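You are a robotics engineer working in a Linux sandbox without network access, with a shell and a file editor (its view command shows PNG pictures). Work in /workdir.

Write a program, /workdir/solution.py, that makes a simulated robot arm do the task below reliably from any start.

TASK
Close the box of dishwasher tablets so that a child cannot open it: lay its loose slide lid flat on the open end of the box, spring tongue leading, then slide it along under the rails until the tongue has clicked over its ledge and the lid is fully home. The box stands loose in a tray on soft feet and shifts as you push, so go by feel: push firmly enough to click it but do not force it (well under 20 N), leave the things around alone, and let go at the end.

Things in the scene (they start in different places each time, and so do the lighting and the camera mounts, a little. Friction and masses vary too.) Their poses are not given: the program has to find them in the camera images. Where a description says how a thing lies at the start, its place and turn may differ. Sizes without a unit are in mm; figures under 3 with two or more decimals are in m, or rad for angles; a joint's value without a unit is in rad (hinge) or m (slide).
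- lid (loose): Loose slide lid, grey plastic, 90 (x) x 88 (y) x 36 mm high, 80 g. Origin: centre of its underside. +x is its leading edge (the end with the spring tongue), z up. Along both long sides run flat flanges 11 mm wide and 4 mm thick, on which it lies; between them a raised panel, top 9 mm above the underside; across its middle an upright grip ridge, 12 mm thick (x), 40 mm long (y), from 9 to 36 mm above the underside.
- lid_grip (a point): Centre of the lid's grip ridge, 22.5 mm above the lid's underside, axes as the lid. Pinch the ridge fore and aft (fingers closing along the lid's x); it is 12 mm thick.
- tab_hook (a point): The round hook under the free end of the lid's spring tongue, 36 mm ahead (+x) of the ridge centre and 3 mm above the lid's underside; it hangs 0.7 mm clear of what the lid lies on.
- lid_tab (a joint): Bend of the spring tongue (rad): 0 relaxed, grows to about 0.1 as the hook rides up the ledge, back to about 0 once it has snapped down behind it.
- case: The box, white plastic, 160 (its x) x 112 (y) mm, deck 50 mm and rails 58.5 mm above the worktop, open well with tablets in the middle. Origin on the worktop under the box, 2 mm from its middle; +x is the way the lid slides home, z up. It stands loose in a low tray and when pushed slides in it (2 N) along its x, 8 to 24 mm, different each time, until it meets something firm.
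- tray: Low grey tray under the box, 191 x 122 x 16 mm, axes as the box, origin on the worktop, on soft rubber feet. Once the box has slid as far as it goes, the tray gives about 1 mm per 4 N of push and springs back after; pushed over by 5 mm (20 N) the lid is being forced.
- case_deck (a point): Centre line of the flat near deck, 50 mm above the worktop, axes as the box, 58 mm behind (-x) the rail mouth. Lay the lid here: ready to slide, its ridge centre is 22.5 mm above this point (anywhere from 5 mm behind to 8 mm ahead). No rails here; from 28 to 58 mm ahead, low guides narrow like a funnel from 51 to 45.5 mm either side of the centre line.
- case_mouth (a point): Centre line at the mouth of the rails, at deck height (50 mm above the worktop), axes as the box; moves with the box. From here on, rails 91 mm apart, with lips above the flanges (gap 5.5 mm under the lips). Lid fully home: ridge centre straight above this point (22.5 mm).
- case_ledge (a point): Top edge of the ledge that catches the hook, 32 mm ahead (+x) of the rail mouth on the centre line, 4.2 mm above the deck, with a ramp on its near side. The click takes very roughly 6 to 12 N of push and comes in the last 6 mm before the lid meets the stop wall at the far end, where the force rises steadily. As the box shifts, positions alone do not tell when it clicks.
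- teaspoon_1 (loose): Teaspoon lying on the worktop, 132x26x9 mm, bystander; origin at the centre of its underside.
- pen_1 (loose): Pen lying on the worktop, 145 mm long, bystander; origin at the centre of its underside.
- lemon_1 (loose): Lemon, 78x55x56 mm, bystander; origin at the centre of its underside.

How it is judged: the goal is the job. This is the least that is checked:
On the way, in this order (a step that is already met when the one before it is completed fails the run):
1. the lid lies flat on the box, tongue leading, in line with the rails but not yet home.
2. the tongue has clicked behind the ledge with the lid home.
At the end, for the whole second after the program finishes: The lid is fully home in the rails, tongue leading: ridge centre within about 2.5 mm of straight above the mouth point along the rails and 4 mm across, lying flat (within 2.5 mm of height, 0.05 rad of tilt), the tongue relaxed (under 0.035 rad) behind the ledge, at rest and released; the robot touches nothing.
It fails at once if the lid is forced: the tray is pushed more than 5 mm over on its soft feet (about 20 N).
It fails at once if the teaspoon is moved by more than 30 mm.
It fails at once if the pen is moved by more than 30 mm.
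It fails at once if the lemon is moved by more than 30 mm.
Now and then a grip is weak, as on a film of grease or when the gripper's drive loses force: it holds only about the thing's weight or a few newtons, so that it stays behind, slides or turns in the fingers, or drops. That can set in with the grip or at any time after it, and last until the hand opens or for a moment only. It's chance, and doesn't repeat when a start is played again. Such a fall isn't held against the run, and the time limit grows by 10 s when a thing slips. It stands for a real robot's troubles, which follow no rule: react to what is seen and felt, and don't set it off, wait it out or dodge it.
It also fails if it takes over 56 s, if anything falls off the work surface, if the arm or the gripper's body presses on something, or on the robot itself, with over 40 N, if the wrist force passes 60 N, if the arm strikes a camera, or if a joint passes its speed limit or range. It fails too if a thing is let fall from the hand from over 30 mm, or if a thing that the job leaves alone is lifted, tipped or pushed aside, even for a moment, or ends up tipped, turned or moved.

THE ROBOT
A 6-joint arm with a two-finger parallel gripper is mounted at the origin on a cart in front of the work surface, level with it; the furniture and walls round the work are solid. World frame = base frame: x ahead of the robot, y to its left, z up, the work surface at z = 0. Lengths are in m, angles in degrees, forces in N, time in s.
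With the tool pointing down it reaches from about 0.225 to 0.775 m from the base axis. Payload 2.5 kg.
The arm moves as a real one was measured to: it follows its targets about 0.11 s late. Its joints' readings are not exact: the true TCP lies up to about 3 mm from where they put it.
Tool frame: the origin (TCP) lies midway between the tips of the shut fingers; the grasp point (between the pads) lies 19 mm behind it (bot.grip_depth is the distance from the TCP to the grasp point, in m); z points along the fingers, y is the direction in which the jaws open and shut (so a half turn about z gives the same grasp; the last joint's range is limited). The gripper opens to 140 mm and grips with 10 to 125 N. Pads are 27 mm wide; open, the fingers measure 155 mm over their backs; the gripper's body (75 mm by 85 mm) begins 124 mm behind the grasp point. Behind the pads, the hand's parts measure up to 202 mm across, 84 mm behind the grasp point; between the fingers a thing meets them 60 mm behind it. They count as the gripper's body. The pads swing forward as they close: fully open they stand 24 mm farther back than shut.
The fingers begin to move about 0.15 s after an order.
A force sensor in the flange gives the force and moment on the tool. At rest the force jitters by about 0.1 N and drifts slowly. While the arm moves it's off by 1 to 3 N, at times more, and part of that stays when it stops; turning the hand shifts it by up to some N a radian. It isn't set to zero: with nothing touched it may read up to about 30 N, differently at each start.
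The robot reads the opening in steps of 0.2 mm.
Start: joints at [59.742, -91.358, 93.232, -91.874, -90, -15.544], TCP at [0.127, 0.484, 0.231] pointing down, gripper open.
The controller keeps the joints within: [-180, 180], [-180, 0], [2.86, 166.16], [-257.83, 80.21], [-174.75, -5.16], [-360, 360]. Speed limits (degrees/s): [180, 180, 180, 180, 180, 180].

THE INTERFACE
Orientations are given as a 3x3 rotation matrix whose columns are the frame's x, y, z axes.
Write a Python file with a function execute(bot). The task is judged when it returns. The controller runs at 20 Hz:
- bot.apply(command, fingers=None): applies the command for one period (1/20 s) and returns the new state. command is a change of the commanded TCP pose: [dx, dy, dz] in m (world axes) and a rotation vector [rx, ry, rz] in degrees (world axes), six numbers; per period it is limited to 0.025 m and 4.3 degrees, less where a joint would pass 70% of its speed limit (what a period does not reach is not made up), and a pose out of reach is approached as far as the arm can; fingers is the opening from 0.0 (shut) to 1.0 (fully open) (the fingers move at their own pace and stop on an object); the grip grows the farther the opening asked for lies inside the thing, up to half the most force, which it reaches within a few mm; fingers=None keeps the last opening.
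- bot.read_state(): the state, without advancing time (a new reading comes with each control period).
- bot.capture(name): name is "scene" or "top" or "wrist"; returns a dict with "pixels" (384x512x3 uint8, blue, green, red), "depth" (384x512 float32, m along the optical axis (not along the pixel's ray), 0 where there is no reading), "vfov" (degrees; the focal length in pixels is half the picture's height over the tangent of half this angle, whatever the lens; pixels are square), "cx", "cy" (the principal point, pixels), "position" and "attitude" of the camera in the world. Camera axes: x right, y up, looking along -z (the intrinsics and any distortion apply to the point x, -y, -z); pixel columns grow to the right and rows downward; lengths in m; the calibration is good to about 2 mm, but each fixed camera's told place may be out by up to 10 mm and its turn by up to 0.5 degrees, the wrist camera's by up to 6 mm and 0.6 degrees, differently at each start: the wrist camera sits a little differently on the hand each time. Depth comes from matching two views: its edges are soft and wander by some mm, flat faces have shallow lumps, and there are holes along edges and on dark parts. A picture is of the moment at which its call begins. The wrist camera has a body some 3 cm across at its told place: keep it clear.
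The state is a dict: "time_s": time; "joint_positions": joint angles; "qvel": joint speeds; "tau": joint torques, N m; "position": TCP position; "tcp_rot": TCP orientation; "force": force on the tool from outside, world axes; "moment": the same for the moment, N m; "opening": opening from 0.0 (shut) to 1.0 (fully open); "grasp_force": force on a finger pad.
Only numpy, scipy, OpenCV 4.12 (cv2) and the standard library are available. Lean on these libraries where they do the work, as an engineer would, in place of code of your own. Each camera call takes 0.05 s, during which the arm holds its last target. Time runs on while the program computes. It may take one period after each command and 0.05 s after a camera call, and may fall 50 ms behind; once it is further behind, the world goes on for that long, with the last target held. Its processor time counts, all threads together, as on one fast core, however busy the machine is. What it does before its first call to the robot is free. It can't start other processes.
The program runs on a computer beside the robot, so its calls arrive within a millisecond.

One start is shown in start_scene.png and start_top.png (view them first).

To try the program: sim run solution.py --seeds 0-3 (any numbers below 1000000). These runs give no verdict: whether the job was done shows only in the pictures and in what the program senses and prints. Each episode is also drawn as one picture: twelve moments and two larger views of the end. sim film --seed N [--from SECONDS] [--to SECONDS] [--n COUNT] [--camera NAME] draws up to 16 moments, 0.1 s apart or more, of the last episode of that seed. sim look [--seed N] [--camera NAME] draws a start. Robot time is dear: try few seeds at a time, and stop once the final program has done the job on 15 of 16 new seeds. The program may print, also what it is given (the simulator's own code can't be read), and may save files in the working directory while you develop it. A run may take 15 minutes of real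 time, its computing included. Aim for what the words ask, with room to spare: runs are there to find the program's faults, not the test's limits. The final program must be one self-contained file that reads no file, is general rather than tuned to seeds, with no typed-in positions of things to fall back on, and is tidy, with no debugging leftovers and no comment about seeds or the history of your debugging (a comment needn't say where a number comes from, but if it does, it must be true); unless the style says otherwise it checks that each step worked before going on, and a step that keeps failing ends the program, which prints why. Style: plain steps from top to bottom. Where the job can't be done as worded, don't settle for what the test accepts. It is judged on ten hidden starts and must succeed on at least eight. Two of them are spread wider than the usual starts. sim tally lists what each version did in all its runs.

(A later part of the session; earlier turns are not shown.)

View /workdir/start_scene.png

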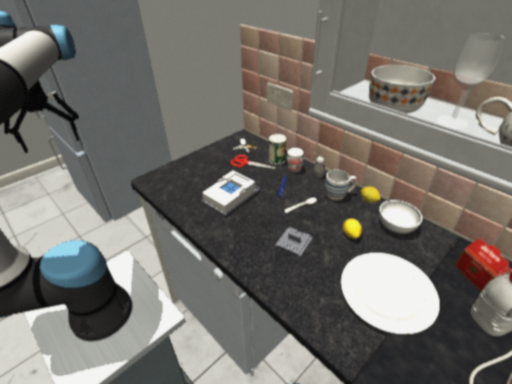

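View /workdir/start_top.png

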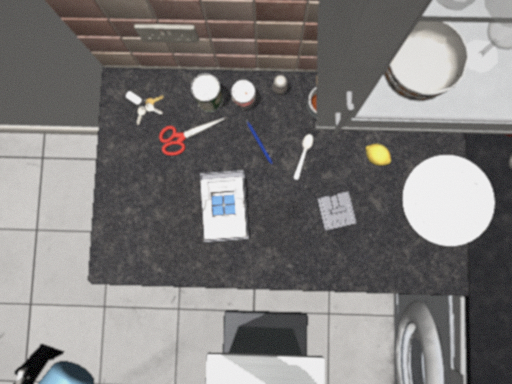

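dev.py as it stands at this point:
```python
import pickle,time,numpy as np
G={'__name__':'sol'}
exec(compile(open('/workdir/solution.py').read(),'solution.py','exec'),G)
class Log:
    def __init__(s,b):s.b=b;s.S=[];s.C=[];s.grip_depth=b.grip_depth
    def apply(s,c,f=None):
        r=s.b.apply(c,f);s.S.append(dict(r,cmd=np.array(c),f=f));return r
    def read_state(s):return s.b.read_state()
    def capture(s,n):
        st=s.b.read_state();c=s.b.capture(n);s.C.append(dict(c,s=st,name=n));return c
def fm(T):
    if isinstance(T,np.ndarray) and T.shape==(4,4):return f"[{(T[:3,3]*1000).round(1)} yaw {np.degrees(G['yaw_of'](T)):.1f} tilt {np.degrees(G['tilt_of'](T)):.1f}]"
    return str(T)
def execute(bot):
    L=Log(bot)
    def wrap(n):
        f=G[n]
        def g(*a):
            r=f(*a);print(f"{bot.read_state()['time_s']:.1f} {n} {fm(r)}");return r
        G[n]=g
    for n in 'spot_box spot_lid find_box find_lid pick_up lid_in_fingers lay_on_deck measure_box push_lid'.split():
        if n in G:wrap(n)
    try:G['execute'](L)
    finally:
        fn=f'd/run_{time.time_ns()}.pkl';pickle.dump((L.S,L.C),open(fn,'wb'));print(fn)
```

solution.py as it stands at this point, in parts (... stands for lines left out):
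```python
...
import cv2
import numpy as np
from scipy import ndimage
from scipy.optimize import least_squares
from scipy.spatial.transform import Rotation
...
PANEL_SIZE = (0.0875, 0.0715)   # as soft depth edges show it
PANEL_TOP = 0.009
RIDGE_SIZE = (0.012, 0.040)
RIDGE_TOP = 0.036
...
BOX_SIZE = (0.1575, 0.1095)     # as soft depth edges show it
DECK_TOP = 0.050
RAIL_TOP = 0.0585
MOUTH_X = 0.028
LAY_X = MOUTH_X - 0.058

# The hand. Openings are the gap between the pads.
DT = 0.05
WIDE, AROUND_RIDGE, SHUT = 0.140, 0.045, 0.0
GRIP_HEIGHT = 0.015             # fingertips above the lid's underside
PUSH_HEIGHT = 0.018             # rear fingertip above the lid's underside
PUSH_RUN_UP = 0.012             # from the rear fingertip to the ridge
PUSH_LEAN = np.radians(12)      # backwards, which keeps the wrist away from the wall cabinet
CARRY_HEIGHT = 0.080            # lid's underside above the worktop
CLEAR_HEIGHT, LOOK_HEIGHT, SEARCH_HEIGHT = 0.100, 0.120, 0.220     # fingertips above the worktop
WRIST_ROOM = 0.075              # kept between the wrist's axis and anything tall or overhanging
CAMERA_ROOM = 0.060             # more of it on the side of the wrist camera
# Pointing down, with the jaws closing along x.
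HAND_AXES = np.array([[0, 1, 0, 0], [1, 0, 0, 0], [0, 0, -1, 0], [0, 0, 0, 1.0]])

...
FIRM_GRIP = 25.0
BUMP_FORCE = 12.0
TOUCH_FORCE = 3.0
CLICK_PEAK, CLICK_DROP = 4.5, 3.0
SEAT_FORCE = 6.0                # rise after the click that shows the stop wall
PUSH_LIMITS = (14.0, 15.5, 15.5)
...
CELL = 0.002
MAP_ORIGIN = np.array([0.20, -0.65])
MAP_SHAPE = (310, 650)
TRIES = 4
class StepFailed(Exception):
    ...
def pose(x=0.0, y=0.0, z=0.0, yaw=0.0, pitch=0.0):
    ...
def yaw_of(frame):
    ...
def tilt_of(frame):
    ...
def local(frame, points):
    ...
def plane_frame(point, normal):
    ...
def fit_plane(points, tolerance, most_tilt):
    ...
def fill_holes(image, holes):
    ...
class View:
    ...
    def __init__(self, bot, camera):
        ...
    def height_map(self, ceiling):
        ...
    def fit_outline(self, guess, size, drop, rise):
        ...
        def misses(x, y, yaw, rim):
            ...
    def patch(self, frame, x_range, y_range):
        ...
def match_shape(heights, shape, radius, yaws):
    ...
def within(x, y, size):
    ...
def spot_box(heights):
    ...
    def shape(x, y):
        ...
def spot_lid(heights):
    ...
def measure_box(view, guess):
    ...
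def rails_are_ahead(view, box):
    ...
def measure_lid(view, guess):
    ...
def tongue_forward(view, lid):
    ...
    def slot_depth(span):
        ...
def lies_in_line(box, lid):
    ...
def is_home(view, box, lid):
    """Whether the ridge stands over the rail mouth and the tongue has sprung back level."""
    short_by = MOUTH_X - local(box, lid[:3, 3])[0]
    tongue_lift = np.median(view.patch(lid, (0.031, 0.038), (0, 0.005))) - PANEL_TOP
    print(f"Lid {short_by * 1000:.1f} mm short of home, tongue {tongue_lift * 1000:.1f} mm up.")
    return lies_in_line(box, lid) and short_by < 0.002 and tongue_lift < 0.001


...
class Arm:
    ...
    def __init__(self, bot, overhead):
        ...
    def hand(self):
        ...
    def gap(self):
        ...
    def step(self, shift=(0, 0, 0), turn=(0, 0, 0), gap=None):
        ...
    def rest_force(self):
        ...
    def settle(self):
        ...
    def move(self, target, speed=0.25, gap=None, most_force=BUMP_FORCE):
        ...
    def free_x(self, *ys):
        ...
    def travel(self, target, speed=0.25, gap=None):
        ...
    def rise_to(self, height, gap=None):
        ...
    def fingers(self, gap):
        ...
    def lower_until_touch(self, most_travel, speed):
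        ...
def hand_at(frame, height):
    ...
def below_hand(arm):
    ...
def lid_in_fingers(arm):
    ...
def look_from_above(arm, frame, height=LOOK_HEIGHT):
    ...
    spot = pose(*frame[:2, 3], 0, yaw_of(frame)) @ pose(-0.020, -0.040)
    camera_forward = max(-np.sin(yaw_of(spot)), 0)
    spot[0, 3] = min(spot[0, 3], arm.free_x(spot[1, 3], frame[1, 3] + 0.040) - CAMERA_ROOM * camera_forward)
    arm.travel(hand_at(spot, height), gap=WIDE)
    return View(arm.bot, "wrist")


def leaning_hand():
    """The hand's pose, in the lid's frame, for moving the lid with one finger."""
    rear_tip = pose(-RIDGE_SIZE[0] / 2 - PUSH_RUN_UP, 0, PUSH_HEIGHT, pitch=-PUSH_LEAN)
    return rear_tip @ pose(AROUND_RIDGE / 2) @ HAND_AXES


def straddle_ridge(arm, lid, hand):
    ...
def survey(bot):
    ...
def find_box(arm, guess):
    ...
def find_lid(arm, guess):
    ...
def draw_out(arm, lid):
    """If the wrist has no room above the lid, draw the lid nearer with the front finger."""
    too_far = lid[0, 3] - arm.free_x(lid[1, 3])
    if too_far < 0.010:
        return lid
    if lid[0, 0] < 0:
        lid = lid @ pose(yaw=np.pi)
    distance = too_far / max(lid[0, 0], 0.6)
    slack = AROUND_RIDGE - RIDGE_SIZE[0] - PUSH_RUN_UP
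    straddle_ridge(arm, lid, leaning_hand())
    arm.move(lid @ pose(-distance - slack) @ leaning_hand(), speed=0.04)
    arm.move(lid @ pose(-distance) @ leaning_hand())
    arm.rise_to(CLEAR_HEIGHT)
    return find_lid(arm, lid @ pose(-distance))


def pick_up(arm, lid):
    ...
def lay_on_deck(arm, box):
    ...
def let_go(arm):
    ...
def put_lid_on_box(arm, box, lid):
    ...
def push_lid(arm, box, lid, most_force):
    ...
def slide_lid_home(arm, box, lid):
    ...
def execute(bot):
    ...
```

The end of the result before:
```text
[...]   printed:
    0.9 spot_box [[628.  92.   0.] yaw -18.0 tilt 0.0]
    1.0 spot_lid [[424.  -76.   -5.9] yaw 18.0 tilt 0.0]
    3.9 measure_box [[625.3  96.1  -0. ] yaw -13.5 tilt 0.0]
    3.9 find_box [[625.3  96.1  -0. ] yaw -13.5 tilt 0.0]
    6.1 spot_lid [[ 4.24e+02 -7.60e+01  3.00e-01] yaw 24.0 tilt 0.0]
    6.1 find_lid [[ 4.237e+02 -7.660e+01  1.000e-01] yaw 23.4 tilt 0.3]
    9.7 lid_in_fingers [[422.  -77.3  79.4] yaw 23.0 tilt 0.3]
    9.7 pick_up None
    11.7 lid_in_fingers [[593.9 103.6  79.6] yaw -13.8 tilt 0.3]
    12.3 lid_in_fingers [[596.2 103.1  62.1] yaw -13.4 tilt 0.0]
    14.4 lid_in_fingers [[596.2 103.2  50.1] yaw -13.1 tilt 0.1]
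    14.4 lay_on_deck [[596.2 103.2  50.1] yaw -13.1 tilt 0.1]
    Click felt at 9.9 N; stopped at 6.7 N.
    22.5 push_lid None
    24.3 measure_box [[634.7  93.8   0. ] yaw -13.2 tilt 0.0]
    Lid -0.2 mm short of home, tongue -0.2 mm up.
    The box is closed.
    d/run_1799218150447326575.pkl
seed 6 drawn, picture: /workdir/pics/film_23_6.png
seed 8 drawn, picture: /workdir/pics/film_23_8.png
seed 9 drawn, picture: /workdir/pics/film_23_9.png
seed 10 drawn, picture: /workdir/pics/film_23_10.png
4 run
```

```bash
cd /workdir; python3 - <<'E'
s=open('solution.py').read()
def rep(a,b):
    global s
    assert s.count(a)==1,a
    s=s.replace(a,b)
rep('short_by < 0.002 and tongue_lift < 0.001','abs(short_by) < 0.002 and abs(tongue_lift) < 0.001')
rep('''PUSH_LEAN = np.radians(12)      # backwards, which keeps the wrist away from the wall cabinet
''','''PUSH_LEAN, DRAW_LEAN = np.radians([16, 12])     # backwards, to keep the wrist off the wall cabinet
''')
rep('def leaning_hand():','def leaning_hand(lean):')
rep('pitch=-PUSH_LEAN','pitch=-lean')
rep('''    straddle_ridge(arm, lid, leaning_hand())
    arm.move(lid @ pose(-distance - slack) @ leaning_hand(), speed=0.04)
    arm.move(lid @ pose(-distance) @ leaning_hand())
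''','''    hand = leaning_hand(DRAW_LEAN)
    straddle_ridge(arm, lid, hand)
    arm.move(lid @ pose(-distance - slack) @ hand, speed=0.04)
    arm.move(lid @ pose(-distance) @ hand)
''')
rep('leaning_hand())','leaning_hand(PUSH_LEAN))')
open('solution.py','w').write(s)
d=open('dev.py').read()
for name,place in (('edge',"box@P(-.035,.066,.052)"),('turn',"lid@P(0,0,.002,2.6)"),('rail',"box@P(.005,.012,.061,.5)")):
  open(f'dev_{name}.py','w').write(d.replace("    try:G['execute'](L)",f'''    put=G['put_lid_on_box'];P=G['pose']
    def staged(arm,box,lid):
        lid=G['find_lid'](arm,lid);G['pick_up'](arm,lid);T={place}
        arm.travel(G['hand_at'](P(*T[:2,3],.08,G['yaw_of'](T)),.015));arm.move(G['hand_at'](T,.016))
        g=G['below_hand'](arm);G['let_go'](arm);print('staged')
        return put(arm,G['measure_box'](G['look_from_above'](arm,box),box),g)
    G['put_lid_on_box']=staged
    try:G['execute'](L)'''))
E
for n in edge turn rail; do sim run dev_$n.py --seeds 4; done
```

```text
seed 4: ran (35.08 s, 1.43 s of it while the program computed)
  peaks (forces smoothed over 0.04 s; joint_speed as a share of its limit): {'wrist_N': 7.63, 'joint_speed': 0.44}
  printed:
    0.3 spot_box [[532. 170.   0.] yaw -18.0 tilt 0.0]
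    0.5 spot_lid [[ 432.  -124.    -1.7] yaw -18.0 tilt 0.0]
    2.9 measure_box [[538.  167.6   0. ] yaw -16.2 tilt 0.0]
    2.9 find_box [[538.  167.6   0. ] yaw -16.2 tilt 0.0]
    4.7 spot_lid [[ 442.  -126.     0.9] yaw -12.0 tilt 0.0]
    4.8 find_lid [[ 4.420e+02 -1.253e+02 -1.000e-01] yaw -14.3 tilt 0.3]
    8.4 lid_in_fingers [[ 443.5 -125.8   78.9] yaw -14.3 tilt 0.4]
    8.4 pick_up None
    staged
    13.7 measure_box [[538.2 168.1   0. ] yaw -16.4 tilt 0.0]
    14.7 spot_lid [[532.  260.   34.1] yaw -12.0 tilt 0.0]
    14.7 find_lid [[527.8 238.   34.4] yaw -11.8 tilt 49.8]
    19.4 lid_in_fingers [[528.8 234.7  83.6] yaw -11.9 tilt 49.6]
    19.4 pick_up None
    20.8 lid_in_fingers [[510.6 177.4  77.7] yaw -16.3 tilt 0.4]
    21.5 lid_in_fingers [[509.6 176.7  61.9] yaw -16.0 tilt 0.2]
    23.7 lid_in_fingers [[509.6 176.7  49.9] yaw -16.2 tilt 0.1]
    23.7 lay_on_deck [[509.6 176.7  49.9] yaw -16.2 tilt 0.1]
    Click felt at 6.9 N; stopped at 6.6 N.
    31.8 push_lid None
    33.7 measure_box [[553.1 163.2   0. ] yaw -16.1 tilt 0.0]
    Lid 0.4 mm short of home, tongue -0.2 mm up.
    The box is closed.
    d/run_1799218272276664831.pkl
seed 4 drawn, picture: /workdir/pics/film_24_4.png
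1 run
seed 4: ran (42.57 s, 1.12 s of it while the program computed)
  peaks (forces smoothed over 0.04 s; joint_speed as a share of its limit): {'wrist_N': 7.02, 'joint_speed': 0.54}
  printed:
    0.2 spot_box [[532. 170.   0.] yaw -18.0 tilt 0.0]
    0.4 spot_lid [[ 432.  -124.    -1.7] yaw -18.0 tilt 0.0]
    2.8 measure_box [[538.2 167.6   0. ] yaw -16.0 tilt 0.0]
    2.8 find_box [[538.2 167.6   0. ] yaw -16.0 tilt 0.0]
    4.5 spot_lid [[ 442.  -126.     0.9] yaw -12.0 tilt 0.0]
    4.5 find_lid [[ 4.418e+02 -1.251e+02 -1.000e-01] yaw -13.8 tilt 0.2]
    8.1 lid_in_fingers [[ 443.3 -125.6   79.2] yaw -13.6 tilt 0.4]
    8.1 pick_up None
    staged
    17.7 measure_box [[537.7 167.5   0. ] yaw -16.0 tilt 0.0]
    21.4 spot_lid [[ 442.  -122.     0.8] yaw -42.0 tilt 0.0]
    21.4 find_lid [[ 440.9 -122.8   -0. ] yaw 135.9 tilt 0.3]
    25.1 lid_in_fingers [[ 439.3 -121.3   78.9] yaw 135.9 tilt 0.3]
    25.1 pick_up None
    28.4 lid_in_fingers [[509.9 175.7  79.4] yaw -16.4 tilt 0.5]
    29.1 lid_in_fingers [[508.9 175.8  62. ] yaw -15.6 tilt 0.1]
    31.4 lid_in_fingers [[509.1 176.   49.9] yaw -15.2 tilt 0.2]
    31.4 lay_on_deck [[509.1 176.   49.9] yaw -15.2 tilt 0.2]
    Click felt at 6.4 N; stopped at 6.6 N.
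    39.4 push_lid None
    41.2 measure_box [[553.  163.4   0. ] yaw -15.9 tilt 0.0]
    Lid 0.3 mm short of home, tongue -0.4 mm up.
    The box is closed.
    d/run_1799218329953236029.pkl
seed 4 drawn, picture: /workdir/pics/film_25_4.png
1 run
seed 4: ran (32.92 s, 1.27 s of it while the program computed)
  peaks (forces smoothed over 0.04 s; joint_speed as a share of its limit): {'wrist_N': 6.89, 'joint_speed': 0.43}
  printed:
    0.3 spot_box [[532. 170.   0.] yaw -18.0 tilt 0.0]
    0.5 spot_lid [[ 432.  -124.    -1.7] yaw -18.0 tilt 0.0]
    2.9 measure_box [[538.2 167.6  -0. ] yaw -16.2 tilt 0.0]
    2.9 find_box [[538.2 167.6  -0. ] yaw -16.2 tilt 0.0]
    4.6 spot_lid [[ 442.  -126.     0.8] yaw -12.0 tilt 0.0]
    4.6 find_lid [[ 441.8 -125.4   -0. ] yaw -14.2 tilt 0.1]
    8.3 lid_in_fingers [[ 443.2 -125.9   79. ] yaw -14.0 tilt 0.3]
    8.3 pick_up None
    staged
    13.4 measure_box [[538.  167.7  -0. ] yaw -16.0 tilt 0.0]
    14.7 spot_lid [[548.  176.   56.1] yaw 12.0 tilt 0.0]
    14.7 find_lid [[547.9 178.7  55.2] yaw 12.5 tilt 4.7]
    17.8 lid_in_fingers [[549.3 179.1  79.5] yaw 12.2 tilt 5.0]
    17.8 pick_up None
    18.8 lid_in_fingers [[510.2 175.1  79.9] yaw -15.6 tilt 0.2]
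    19.4 lid_in_fingers [[509.3 175.9  62.1] yaw -16.4 tilt 0.1]
    21.6 lid_in_fingers [[509.1 176.3  49.8] yaw -15.5 tilt 0.1]
    21.6 lay_on_deck [[509.1 176.3  49.8] yaw -15.5 tilt 0.1]
    Click felt at 6.8 N; stopped at 6.3 N.
    29.7 push_lid None
    31.6 measure_box [[553.  163.2  -0. ] yaw -16.0 tilt 0.0]
    Lid 0.1 mm short of home, tongue -0.2 mm up.
    The box is closed.
    d/run_1799218383364065496.pkl
seed 4 drawn, picture: /workdir/pics/film_26_4.png
1 run
```

View /workdir/pics/film_24_4.png

```bash
cd /workdir; cat solution.py
```

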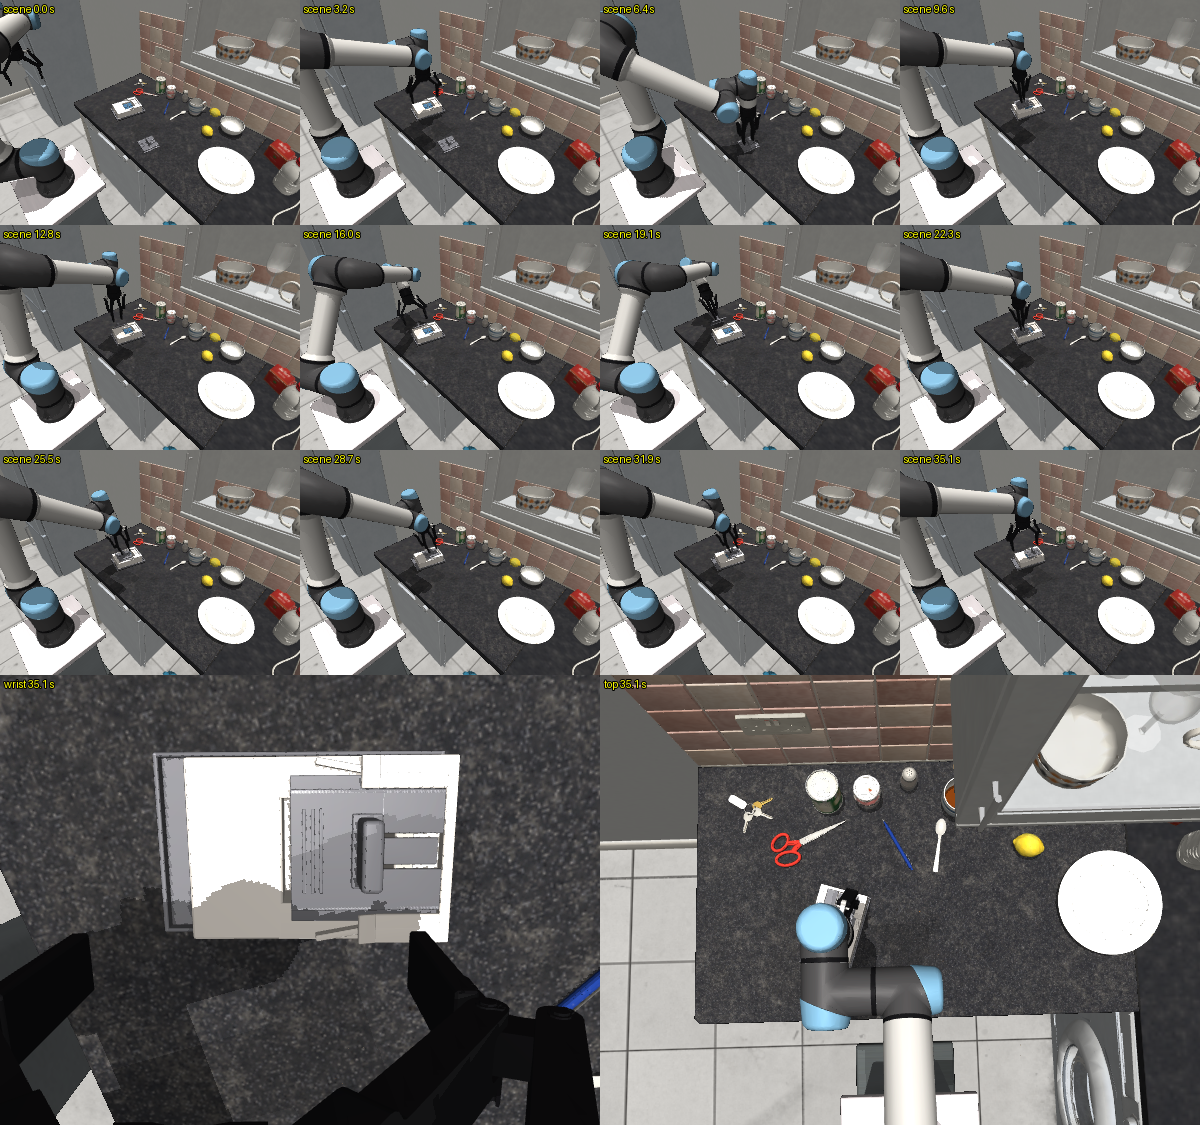

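```text
"""Close the box of dishwasher tablets: lay the slide lid on its deck and push it home.

Poses are 4x4 matrices in the world frame; lengths are in m, forces in N.
"""
import cv2
import numpy as np
from scipy import ndimage
from scipy.optimize import least_squares
from scipy.spatial.transform import Rotation

# The lid, from the centre of its underside.
PANEL_SIZE = (0.0875, 0.0715)   # as soft depth edges show it
PANEL_TOP = 0.009
RIDGE_SIZE = (0.012, 0.040)
RIDGE_TOP = 0.036

# The box, from the worktop under its middle.
BOX_SIZE = (0.1575, 0.1095)     # as soft depth edges show it
DECK_TOP = 0.050
RAIL_TOP = 0.0585
MOUTH_X = 0.028
LAY_X = MOUTH_X - 0.058

# The hand. Openings are the gap between the pads.
DT = 0.05
WIDE, AROUND_RIDGE, SHUT = 0.140, 0.045, 0.0
GRIP_HEIGHT = 0.015             # fingertips above the lid's underside
PUSH_HEIGHT = 0.018             # rear fingertip above the lid's underside
PUSH_RUN_UP = 0.012             # from the rear fingertip to the ridge
PUSH_LEAN, DRAW_LEAN = np.radians([16, 12])     # backwards, to keep the wrist off the wall cabinet
CARRY_HEIGHT = 0.080            # lid's underside above the worktop
CLEAR_HEIGHT, LOOK_HEIGHT, SEARCH_HEIGHT = 0.100, 0.120, 0.220     # fingertips above the worktop
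WRIST_ROOM = 0.075              # kept between the wrist's axis and anything tall or overhanging
CAMERA_ROOM = 0.060             # more of it on the side of the wrist camera
# Pointing down, with the jaws closing along x.
HAND_AXES = np.array([[0, 1, 0, 0], [1, 0, 0, 0], [0, 0, -1, 0], [0, 0, 0, 1.0]])

# Forces.
FIRM_GRIP = 25.0
BUMP_FORCE = 12.0
TOUCH_FORCE = 3.0
CLICK_PEAK, CLICK_DROP = 4.5, 3.0
SEAT_FORCE = 6.0                # rise after the click that shows the stop wall
PUSH_LIMITS = (14.0, 15.5, 15.5)

# Height maps cover what the arm can reach in front of it.
CELL = 0.002
MAP_ORIGIN = np.array([0.20, -0.65])
MAP_SHAPE = (310, 650)

TRIES = 4


class StepFailed(Exception):
    """A step did not work; the message says why."""


# ---------------------------------------------------------------- poses

def pose(x=0.0, y=0.0, z=0.0, yaw=0.0, pitch=0.0):
    result = np.eye(4)
    result[:3, :3] = Rotation.from_euler("ZY", [yaw, pitch]).as_matrix()
    result[:3, 3] = x, y, z
    return result


def yaw_of(frame):
    return np.arctan2(frame[1, 0], frame[0, 0])


def tilt_of(frame):
    return np.arccos(np.clip(frame[2, 2], -1, 1))


def local(frame, points):
    return (points - frame[:3, 3]) @ frame[:3, :3]


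def plane_frame(point, normal):
    frame = pose(*point)
    frame[:3, :3] = Rotation.align_vectors([normal], [[0, 0, 1]])[0].as_matrix()
    return frame


# ---------------------------------------------------------------- seeing

def fit_plane(points, tolerance, most_tilt):
    """Centre and upward normal of the near-level plane that holds the most points."""
    if len(points) < 200:
        raise StepFailed("no flat face where one was expected")
    rng = np.random.default_rng(0)
    points = points[::len(points) // 3000 + 1]
    a, b, c = points[rng.integers(len(points), size=(3, 400))]
    normals = np.cross(b - a, c - a)
    normals /= np.linalg.norm(normals, axis=1, keepdims=True) + 1e-12
    near = np.abs(points @ normals.T - np.sum(a * normals, axis=1)) < tolerance
    support = near.mean(axis=0) * (np.abs(normals[:, 2]) > np.cos(most_tilt))
    if support.max() < 0.1:
        raise StepFailed("no flat face where one was expected")
    inside = near[:, np.argmax(support)]
    for _ in range(3):
        centre = points[inside].mean(axis=0)
        normal = np.linalg.eigh(np.cov(points[inside].T))[1][:, 0]
        inside = np.abs((points - centre) @ normal) < tolerance
    return centre, normal * np.sign(normal[2])


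def fill_holes(image, holes):
    return image[tuple(ndimage.distance_transform_edt(holes, return_distances=False, return_indices=True))]


class View:
    """A depth picture as world points, levelled so that the worktop lies at z = 0."""

    def __init__(self, bot, camera):
        shot = bot.capture(camera)
        depth = cv2.medianBlur(fill_holes(shot["depth"], shot["depth"] <= 0), 3)
        row, column = np.indices(depth.shape)
        focal = depth.shape[0] / 2 / np.tan(np.radians(shot["vfov"]) / 2)
        rays = np.dstack([(column - shot["cx"]) / focal, (shot["cy"] - row) / focal, -np.ones(depth.shape)])
        offsets = (rays * depth[..., None]) @ np.transpose(shot["attitude"])
        self.eye = np.array(shot["position"])

        low = np.abs(offsets[..., 2] + self.eye[2]) < 0.025
        centre, normal = fit_plane(offsets[low], 0.002 if camera == "wrist" else 0.005, 0.05)
        self.eye[2] = -centre @ normal
        self.points = offsets @ plane_frame(centre, normal)[:3, :3] + self.eye

    def height_map(self, ceiling):
        """Heights on a grid (rows along x, columns along y), leaving out what is above the ceiling."""
        high = ndimage.binary_dilation(self.points[..., 2] > ceiling, iterations=4)
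        points = self.points[~high]
        cells = np.rint((points[:, :2] - MAP_ORIGIN) / CELL).astype(int)
        keep = np.all((cells >= 0) & (cells < MAP_SHAPE), axis=1)
        heights = np.full(MAP_SHAPE, -1.0, np.float32)
        np.maximum.at(heights, tuple(cells[keep].T), np.maximum(points[keep, 2], 0).astype(np.float32))
        return fill_holes(heights, heights < 0)

    def fit_outline(self, guess, size, drop, rise):
        """Fit a rectangle to the edges at which the face in the guess's xy plane drops away."""
        points = local(guess, self.points)
        height = points[..., 2].astype(np.float32)
        square = np.ones((5, 5), np.uint8)
        face = cv2.morphologyEx(((height > -drop) & (height < rise)).astype(np.uint8), cv2.MORPH_OPEN, square)
        below = cv2.morphologyEx((height <= -drop).astype(np.uint8), cv2.MORPH_OPEN, square[:3, :3])
        edge = (face & cv2.dilate(below, square[:3, :3])) > 0
        edge &= np.all(np.abs(points[..., :2]) < np.array(size) / 2 + 0.035, axis=2)
        if edge.sum() < 100:
            raise StepFailed("no outline where one was expected")

        # Depth edges are soft, so each edge point goes back up its ray to the face beside it.
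        top = cv2.dilate(np.where(face > 0, height, -drop), square)[edge]
        eye = local(guess, self.eye)
        rays = points[edge] - eye
        rim = (eye + rays * ((top - eye[2]) / rays[:, 2])[:, None])[:, :2]

        def misses(x, y, yaw, rim):
            dx, dy = rim[:, 0] - x, rim[:, 1] - y
            return np.maximum(np.abs(dx * np.cos(yaw) + dy * np.sin(yaw)) - size[0] / 2,
                              np.abs(dy * np.cos(yaw) - dx * np.sin(yaw)) - size[1] / 2)

        shifts = np.arange(-0.030, 0.031, 0.003)
        starts = np.reshape(np.meshgrid(shifts, shifts, np.radians([-8, -4, 0, 4, 8])), (3, -1, 1))
        costs = np.minimum(np.abs(misses(*starts, rim[::len(rim) // 200 + 1])), 0.004).sum(axis=1)
        start = starts[:, np.argmin(costs), 0]
        fit = least_squares(lambda change: misses(*(start + change), rim) / 0.0015, np.zeros(3),
                            loss="cauchy", x_scale=[0.001, 0.001, 0.02])
        if np.sum(np.abs(fit.fun) < 1.5) < 100:
            raise StepFailed("the outline seen has the wrong shape")
        x, y, yaw = start + fit.x
        return guess @ pose(x, y, 0, yaw)

    def patch(self, frame, x_range, y_range):
        """Heights above the frame's xy plane within a rectangle, mirrored to both sides in y."""
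        x, y, z = np.moveaxis(local(frame, self.points), 2, 0)
        heights = z[(x > x_range[0]) & (x < x_range[1]) & (np.abs(y) >= y_range[0]) & (np.abs(y) < y_range[1])]
        if len(heights) < 10:
            raise StepFailed("a part that has to be checked is hidden")
        return heights


def match_shape(heights, shape, radius, yaws):
    """Where and how turned shape(x, y) best fits a height map, and the share of it left unexplained."""
    half = int(radius / CELL)
    gx, gy = (np.indices((2 * half + 1,) * 2) - half) * CELL
    best = (np.inf, None)
    for yaw in np.radians(yaws):
        model = shape(gx * np.cos(yaw) + gy * np.sin(yaw), gy * np.cos(yaw) - gx * np.sin(yaw))
        model = cv2.GaussianBlur(model.astype(np.float32), (0, 0), 1.0)
        misfit, _, (column, row), _ = cv2.minMaxLoc(cv2.matchTemplate(heights, model, cv2.TM_SQDIFF))
        misfit /= np.sum(model ** 2)
        if misfit < best[0]:
            best = (misfit, pose(*(MAP_ORIGIN + (np.array([row, column]) + half) * CELL), 0, yaw))
    return best


def within(x, y, size):
    return (np.abs(x) < size[0] / 2) & (np.abs(y) < size[1] / 2)


def spot_box(heights):
    """Rough pose of the box in a height map."""
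    def shape(x, y):
        well = within(x - 0.011, y, (0.068, 0.063))
        rails = (x > MOUTH_X) & (np.abs(y) > 0.038)
        return within(x, y, BOX_SIZE) * np.select([well, rails], [0.035, RAIL_TOP], DECK_TOP)

    misfit, box = match_shape(heights, shape, 0.100, range(0, 360, 9))
    if misfit > 0.5:
        raise StepFailed("the box is not to be seen")
    return box


def spot_lid(heights):
    """Rough pose of the lid (either way round) in a height map, found by its narrow ridge."""
    narrow = cv2.morphologyEx(heights, cv2.MORPH_TOPHAT, cv2.getStructuringElement(cv2.MORPH_ELLIPSE, (15, 15)))
    misfit, lid = match_shape(narrow, lambda x, y: within(x, y, RIDGE_SIZE) * (RIDGE_TOP - PANEL_TOP),
                              0.034, range(-90, 90, 6))
    if misfit > 0.6:
        raise StepFailed("the lid's ridge is not to be seen")
    row, column = np.rint((lid[:2, 3] - MAP_ORIGIN) / CELL).astype(int)
    lid[2, 3] = heights[row - 2:row + 3, column - 2:column + 3].max() - RIDGE_TOP
    return lid


def measure_box(view, guess):
    """Exact pose of the box, the same way round as the guess."""
    return view.fit_outline(guess @ pose(z=DECK_TOP), BOX_SIZE, 0.008, 0.014) @ pose(z=-DECK_TOP)


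def rails_are_ahead(view, box):
    ahead, behind = (np.median(view.patch(box, span, (0.044, 0.052))) for span in ((0.04, 0.07), (-0.07, -0.04)))
    return ahead > behind


def measure_lid(view, guess):
    """Exact pose of the lid, tilt included, the same way round as the guess."""
    middle = (guess @ pose(z=PANEL_TOP))[:3, 3]
    offsets = view.points - middle
    around = view.points[(np.linalg.norm(offsets[..., :2], axis=2) < 0.033) & (np.abs(offsets[..., 2]) < 0.035)]
    centre, normal = fit_plane(around, 0.001, np.radians(50))
    panel = plane_frame(middle - normal * ((middle - centre) @ normal), normal)
    panel = panel @ pose(yaw=yaw_of(np.linalg.inv(panel) @ guess))
    panel = view.fit_outline(panel, PANEL_SIZE, 0.0025, 0.0025)

    points = local(panel, view.points)
    on_panel = within(points[..., 0], points[..., 1], PANEL_SIZE) & (np.abs(points[..., 2]) < 0.003)
    centre, normal = fit_plane(points[on_panel], 0.001, 0.1)
    return panel @ plane_frame((0, 0, centre @ normal / normal[2]), normal) @ pose(z=-PANEL_TOP)


def tongue_forward(view, lid):
    """The lid's pose turned so that +x is the end with the slots beside the tongue."""
    def slot_depth(span):
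        return -np.percentile(view.patch(lid, span, (0.006, 0.014)), 10)

    ahead, behind = slot_depth((0.016, 0.038)), slot_depth((-0.038, -0.016))
    if abs(ahead - behind) < 0.0004:
        raise StepFailed("cannot tell at which end the tongue is")
    return lid if ahead > behind else lid @ pose(yaw=np.pi)


def lies_in_line(box, lid):
    """Whether the lid lies flat on the box, tongue leading, between the guides or the rails."""
    lid = np.linalg.inv(box @ pose(z=DECK_TOP)) @ lid
    front_offset = (lid @ pose(PANEL_SIZE[0] / 2))[1, 3]
    return (lid[0, 3] > LAY_X - 0.008 and abs(front_offset) < 0.004 and abs(yaw_of(lid)) < 0.06
            and abs(lid[2, 3]) < 0.002 and tilt_of(lid) < 0.03)


def is_home(view, box, lid):
    """Whether the ridge stands over the rail mouth and the tongue has sprung back level."""
    short_by = MOUTH_X - local(box, lid[:3, 3])[0]
    tongue_lift = np.median(view.patch(lid, (0.031, 0.038), (0, 0.005))) - PANEL_TOP
    print(f"Lid {short_by * 1000:.1f} mm short of home, tongue {tongue_lift * 1000:.1f} mm up.")
    return lies_in_line(box, lid) and abs(short_by) < 0.002 and abs(tongue_lift) < 0.001


# ---------------------------------------------------------------- moving

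class Arm:
    """Guarded hand motions, each from rest to rest. Overhead: xy points of things the wrist could hit."""

    def __init__(self, bot, overhead):
        self.bot = bot
        self.overhead = overhead
        self.state = bot.read_state()
        self.holding = False

    @property
    def hand(self):
        frame = pose(*self.state["position"])
        frame[:3, :3] = self.state["tcp_rot"]
        return frame

    @property
    def gap(self):
        return self.state["opening"] * WIDE

    def step(self, shift=(0, 0, 0), turn=(0, 0, 0), gap=None):
        self.state = self.bot.apply(np.r_[shift, turn], None if gap is None else gap / WIDE)
        if self.holding and self.gap < RIDGE_SIZE[0] / 3:
            self.holding = False
            raise StepFailed("the lid slipped out of the fingers")

    def rest_force(self):
        forces = []
        for _ in range(3):
            self.step()
            forces.append(self.state["force"])
        return np.mean(forces, axis=0)

    def settle(self):
        """Wait until arm and fingers are still."""
        for count in range(20):
            gap = self.gap
            self.step()
            if count >= 3 and np.abs(self.state["qvel"]).max() < 0.4 and abs(self.gap - gap) < 0.0005:
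                break

    def move(self, target, speed=0.25, gap=None, most_force=BUMP_FORCE):
        start, force = self.hand, self.state["force"]
        shift = target[:3, 3] - start[:3, 3]
        turn = Rotation.from_matrix(target[:3, :3] @ start[:3, :3].T).as_rotvec(degrees=True)
        if abs(turn[2]) > 90 and abs(self.state["joint_positions"][5] - turn[2]) > 300:
            turn *= 1 - 360 / np.linalg.norm(turn)      # the other way round, to spare the last joint
        length, angle = np.linalg.norm(shift), np.linalg.norm(turn)
        duration = max(length / speed, np.sqrt(length * 4), angle / 50, 0.15)
        progress = (1 - np.cos(np.linspace(0, np.pi, int(np.ceil(duration / DT)) + 1))) / 2
        for share in np.diff(progress):
            self.step(shift * share, turn * share, gap)
            # Turning the hand shifts the force reading, hence the allowance.
            if np.linalg.norm(self.state["force"] - force) > most_force + angle / 10:
                self.step(-shift * share, -turn * share)
                self.settle()
                raise StepFailed("the hand met something on its way")
        self.settle()

    def free_x(self, *ys):
        """How far forward the upright hand may go anywhere between these y."""
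        x, y = self.overhead.T
        return x[(y > min(ys) - WRIST_ROOM) & (y < max(ys) + WRIST_ROOM)].min(initial=np.inf) - WRIST_ROOM

    def travel(self, target, speed=0.25, gap=None):
        """Move across the worktop, drawing back first and reaching in last where something overhangs."""
        free_x = self.free_x(self.hand[1, 3], target[1, 3])
        for end in (self.hand, target):
            if end[0, 3] > free_x + 0.005:
                self.move(pose(free_x - end[0, 3]) @ end, speed, gap)
        self.move(target, speed, gap)

    def rise_to(self, height, gap=None):
        if self.hand[2, 3] < height:
            self.move(pose(z=height - self.hand[2, 3]) @ self.hand, gap=gap, most_force=2 * BUMP_FORCE)

    def fingers(self, gap):
        """Open or shut the fingers gently."""
        self.holding = False
        for between in np.linspace(self.gap, gap, int(abs(gap - self.gap) / 0.004) + 2)[1:]:
            self.step(gap=between)
        self.settle()

    def lower_until_touch(self, most_travel, speed):
        force = self.rest_force()
        for _ in range(int(most_travel / speed / DT)):
            self.step((0, 0, -speed * DT))
            if self.state["force"][2] - force[2] > TOUCH_FORCE:
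                self.step((0, 0, 2 * speed * DT))
                break
        self.settle()


def hand_at(frame, height):
    return frame @ pose(z=height) @ HAND_AXES


def below_hand(arm):
    """Roughly where a lid is whose ridge is between the fingers."""
    x, y, z = arm.hand[:3, 3]
    return pose(x, y, z - GRIP_HEIGHT, yaw_of(arm.hand @ HAND_AXES))


def lid_in_fingers(arm):
    guess = below_hand(arm)
    lid = measure_lid(View(arm.bot, "wrist"), guess)
    if np.linalg.norm(lid[:3, 3] - guess[:3, 3]) > 0.035 or tilt_of(lid) > np.radians(55):
        raise StepFailed("the lid is not seen between the fingers")
    return lid


def look_from_above(arm, frame, height=LOOK_HEIGHT):
    """A wrist view of a frame's place, with the hand beside it and clear of the things overhead."""
    spot = pose(*frame[:2, 3], 0, yaw_of(frame)) @ pose(-0.020, -0.040)
    camera_forward = max(-np.sin(yaw_of(spot)), 0)
    spot[0, 3] = min(spot[0, 3], arm.free_x(spot[1, 3], frame[1, 3] + 0.040) - CAMERA_ROOM * camera_forward)
    arm.travel(hand_at(spot, height), gap=WIDE)
    return View(arm.bot, "wrist")


def leaning_hand(lean):
    """The hand's pose, in the lid's frame, for moving the lid with one finger."""
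    rear_tip = pose(-RIDGE_SIZE[0] / 2 - PUSH_RUN_UP, 0, PUSH_HEIGHT, pitch=-lean)
    return rear_tip @ pose(AROUND_RIDGE / 2) @ HAND_AXES


def straddle_ridge(arm, lid, hand):
    """Bring the open fingers fore and aft of the ridge, to a hand pose given in the lid's frame."""
    if local(lid, arm.hand[:3, 3])[2] > RIDGE_TOP + 0.010:
        arm.travel(lid @ pose(z=0.050) @ hand, gap=AROUND_RIDGE)
    arm.move(lid @ hand, speed=0.06)


# ---------------------------------------------------------------- the steps

def survey(bot):
    """Rough poses of box and lid from the top camera, and the xy points of tall or overhanging things."""
    view = View(bot, "top")
    heights = view.height_map(LOOK_HEIGHT)
    points = view.points.reshape(-1, 3)
    beyond_arm = points[:, 0] > bot.read_state()["position"][0] + 0.25
    overhead = points[beyond_arm & (points[:, 2] > LOOK_HEIGHT) & (points[:, 2] < 0.65), :2]
    return spot_box(heights), spot_lid(heights), overhead


def find_box(arm, guess):
    for _ in range(2):
        view = look_from_above(arm, guess)
        box = measure_box(view, guess)
        if rails_are_ahead(view, box):
            return box
        guess = box @ pose(yaw=np.pi)
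    raise StepFailed("cannot tell at which end of the box the rails are")


def find_lid(arm, guess):
    """Measure the lid from close by; if it is not at the guess, search from higher up."""
    height, trouble = LOOK_HEIGHT, "it does not keep its place"
    for _ in range(TRIES):
        view = look_from_above(arm, guess, height)
        try:
            lid = spot_lid(view.height_map(LOOK_HEIGHT - 0.010))
            if height == LOOK_HEIGHT and np.linalg.norm(lid[:2, 3] - guess[:2, 3]) < 0.040:
                return tongue_forward(view, measure_lid(view, lid))
            guess, height = lid, LOOK_HEIGHT
        except StepFailed as why:
            height, trouble = SEARCH_HEIGHT, why
    raise StepFailed(f"cannot find the lid: {trouble}")


def draw_out(arm, lid):
    """If the wrist has no room above the lid, draw the lid nearer with the front finger."""
    too_far = lid[0, 3] - arm.free_x(lid[1, 3])
    if too_far < 0.010:
        return lid
    if lid[0, 0] < 0:
        lid = lid @ pose(yaw=np.pi)
    distance = too_far / max(lid[0, 0], 0.6)
    slack = AROUND_RIDGE - RIDGE_SIZE[0] - PUSH_RUN_UP
    hand = leaning_hand(DRAW_LEAN)
    straddle_ridge(arm, lid, hand)
    arm.move(lid @ pose(-distance - slack) @ hand, speed=0.04)
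    arm.move(lid @ pose(-distance) @ hand)
    arm.rise_to(CLEAR_HEIGHT)
    return find_lid(arm, lid @ pose(-distance))


def pick_up(arm, lid):
    """Pinch the ridge and lift the lid; if it slides or turns in the fingers, bring it back down."""
    straddle_ridge(arm, lid, pose(z=GRIP_HEIGHT) @ HAND_AXES)
    arm.fingers(SHUT)
    if abs(arm.gap - RIDGE_SIZE[0]) > 0.006 or arm.state["grasp_force"] < FIRM_GRIP:
        raise StepFailed("no firm grip on the ridge")
    arm.holding = True
    gripped_at = arm.hand
    arm.rise_to(max(CARRY_HEIGHT, lid[2, 3] + 0.025) + GRIP_HEIGHT)

    lift = arm.hand[2, 3] - gripped_at[2, 3]
    slip = np.linalg.inv(pose(z=lift) @ lid) @ lid_in_fingers(arm)
    sag = -slip[2, 3] + PANEL_SIZE[0] / 2 * np.sin(tilt_of(slip))
    if sag > 0.005:
        arm.move(pose(z=min(sag + 0.003, lift)) @ gripped_at, speed=0.10)
        raise StepFailed("the lid slid in the fingers")


def lay_on_deck(arm, box):
    """Carry the lid over the deck, line it up by eye, set it down by feel and open the fingers."""
    deck = box @ pose(LAY_X, 0, DECK_TOP)
    arm.travel(hand_at(deck, CARRY_HEIGHT - DECK_TOP + GRIP_HEIGHT), speed=0.22)
    for clearance in (0.012, 0.002):
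        target = deck @ pose(z=clearance) @ np.linalg.inv(lid_in_fingers(arm)) @ arm.hand
        if tilt_of(target @ HAND_AXES) > np.radians(35):
            raise StepFailed("the lid has turned too far in the fingers")
        arm.move(target, speed=0.05)
    arm.lower_until_touch(0.005, 0.005)
    arm.fingers(AROUND_RIDGE)
    lid = lid_in_fingers(arm)
    if not lies_in_line(box, lid):
        raise StepFailed("the lid does not lie flat and in line with the rails")
    return lid


def let_go(arm):
    """Set the lid down if it is still held, open the fingers and rise clear."""
    if arm.holding:
        arm.holding = False
        arm.lower_until_touch(arm.hand[2, 3] - GRIP_HEIGHT, 0.010)
    arm.fingers(AROUND_RIDGE)
    arm.rise_to(max(CLEAR_HEIGHT, min(arm.hand[2, 3] + 0.030, LOOK_HEIGHT)))


def put_lid_on_box(arm, box, lid):
    for _ in range(TRIES):
        lid = find_lid(arm, lid)
        if lies_in_line(box, lid):
            return box, lid
        try:
            pick_up(arm, draw_out(arm, lid))
            return box, lay_on_deck(arm, box)
        except StepFailed as why:
            print(f"Laying the lid failed: {why}.")
            lid = below_hand(arm)
            let_go(arm)
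        if np.linalg.norm(lid[:2, 3] - box[:2, 3]) < 0.20:      # near enough to have shifted the box
            box = measure_box(look_from_above(arm, box), box)
    raise StepFailed(f"the lid is not on the box after {TRIES} tries")


def push_lid(arm, box, lid, most_force):
    """Push the ridge with the rear finger until the lid has clicked and met the stop wall.

    The jaws stay open: the rails leave less play than the arm's error, so they must steer the lid.
    """
    ahead = box[:3, 0]
    straddle_ridge(arm, box @ pose(*local(box, lid[:3, 3])), leaning_hand(PUSH_LEAN))
    zero = arm.rest_force()

    to_go = MOUTH_X - local(box, lid[:3, 3])[0] + PUSH_RUN_UP
    peak, clicked, limit = 0.0, False, most_force
    while to_go > -0.040:                                       # the box may give way by most of this
        force = (zero - arm.state["force"]) @ ahead
        if not clicked:
            peak = max(peak, force)
            clicked = peak > CLICK_PEAK and force < peak - CLICK_DROP
        if clicked:
            limit = min(limit, max(force, 0) + SEAT_FORCE)
        if force > limit:
            break
        speed = np.interp(force, [3, 6], [0.008, 0.003])
        if to_go > 0.018 and force < 3:
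            speed = 0.025
        arm.step(ahead * speed * DT)
        to_go -= speed * DT
    arm.move(pose(*(-PUSH_RUN_UP * ahead)) @ arm.hand, most_force=np.inf)
    print(f"{'Click felt at' if clicked else 'No click felt up to'} {peak:.1f} N; stopped at {force:.1f} N.")


def slide_lid_home(arm, box, lid):
    for most_force in PUSH_LIMITS:
        try:
            push_lid(arm, box, lid, most_force)
        except StepFailed as why:
            print(f"Pushing failed: {why}.")
        last_seen = below_hand(arm)
        let_go(arm)
        view = look_from_above(arm, box)
        box = measure_box(view, box)
        lid = measure_lid(view, last_seen)
        if is_home(view, box, lid):
            return
        if not lies_in_line(box, lid):
            raise StepFailed("the lid has left the line of the rails")
    raise StepFailed(f"the lid is not home after {len(PUSH_LIMITS)} pushes")


def execute(bot):
    try:
        box, lid, overhead = survey(bot)
        arm = Arm(bot, overhead)
        box = find_box(arm, box)
        box, lid = put_lid_on_box(arm, box, lid)
        slide_lid_home(arm, box, lid)
        print("The box is closed.")
    except StepFailed as why:
        print(f"Stopped: {why}.")
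```

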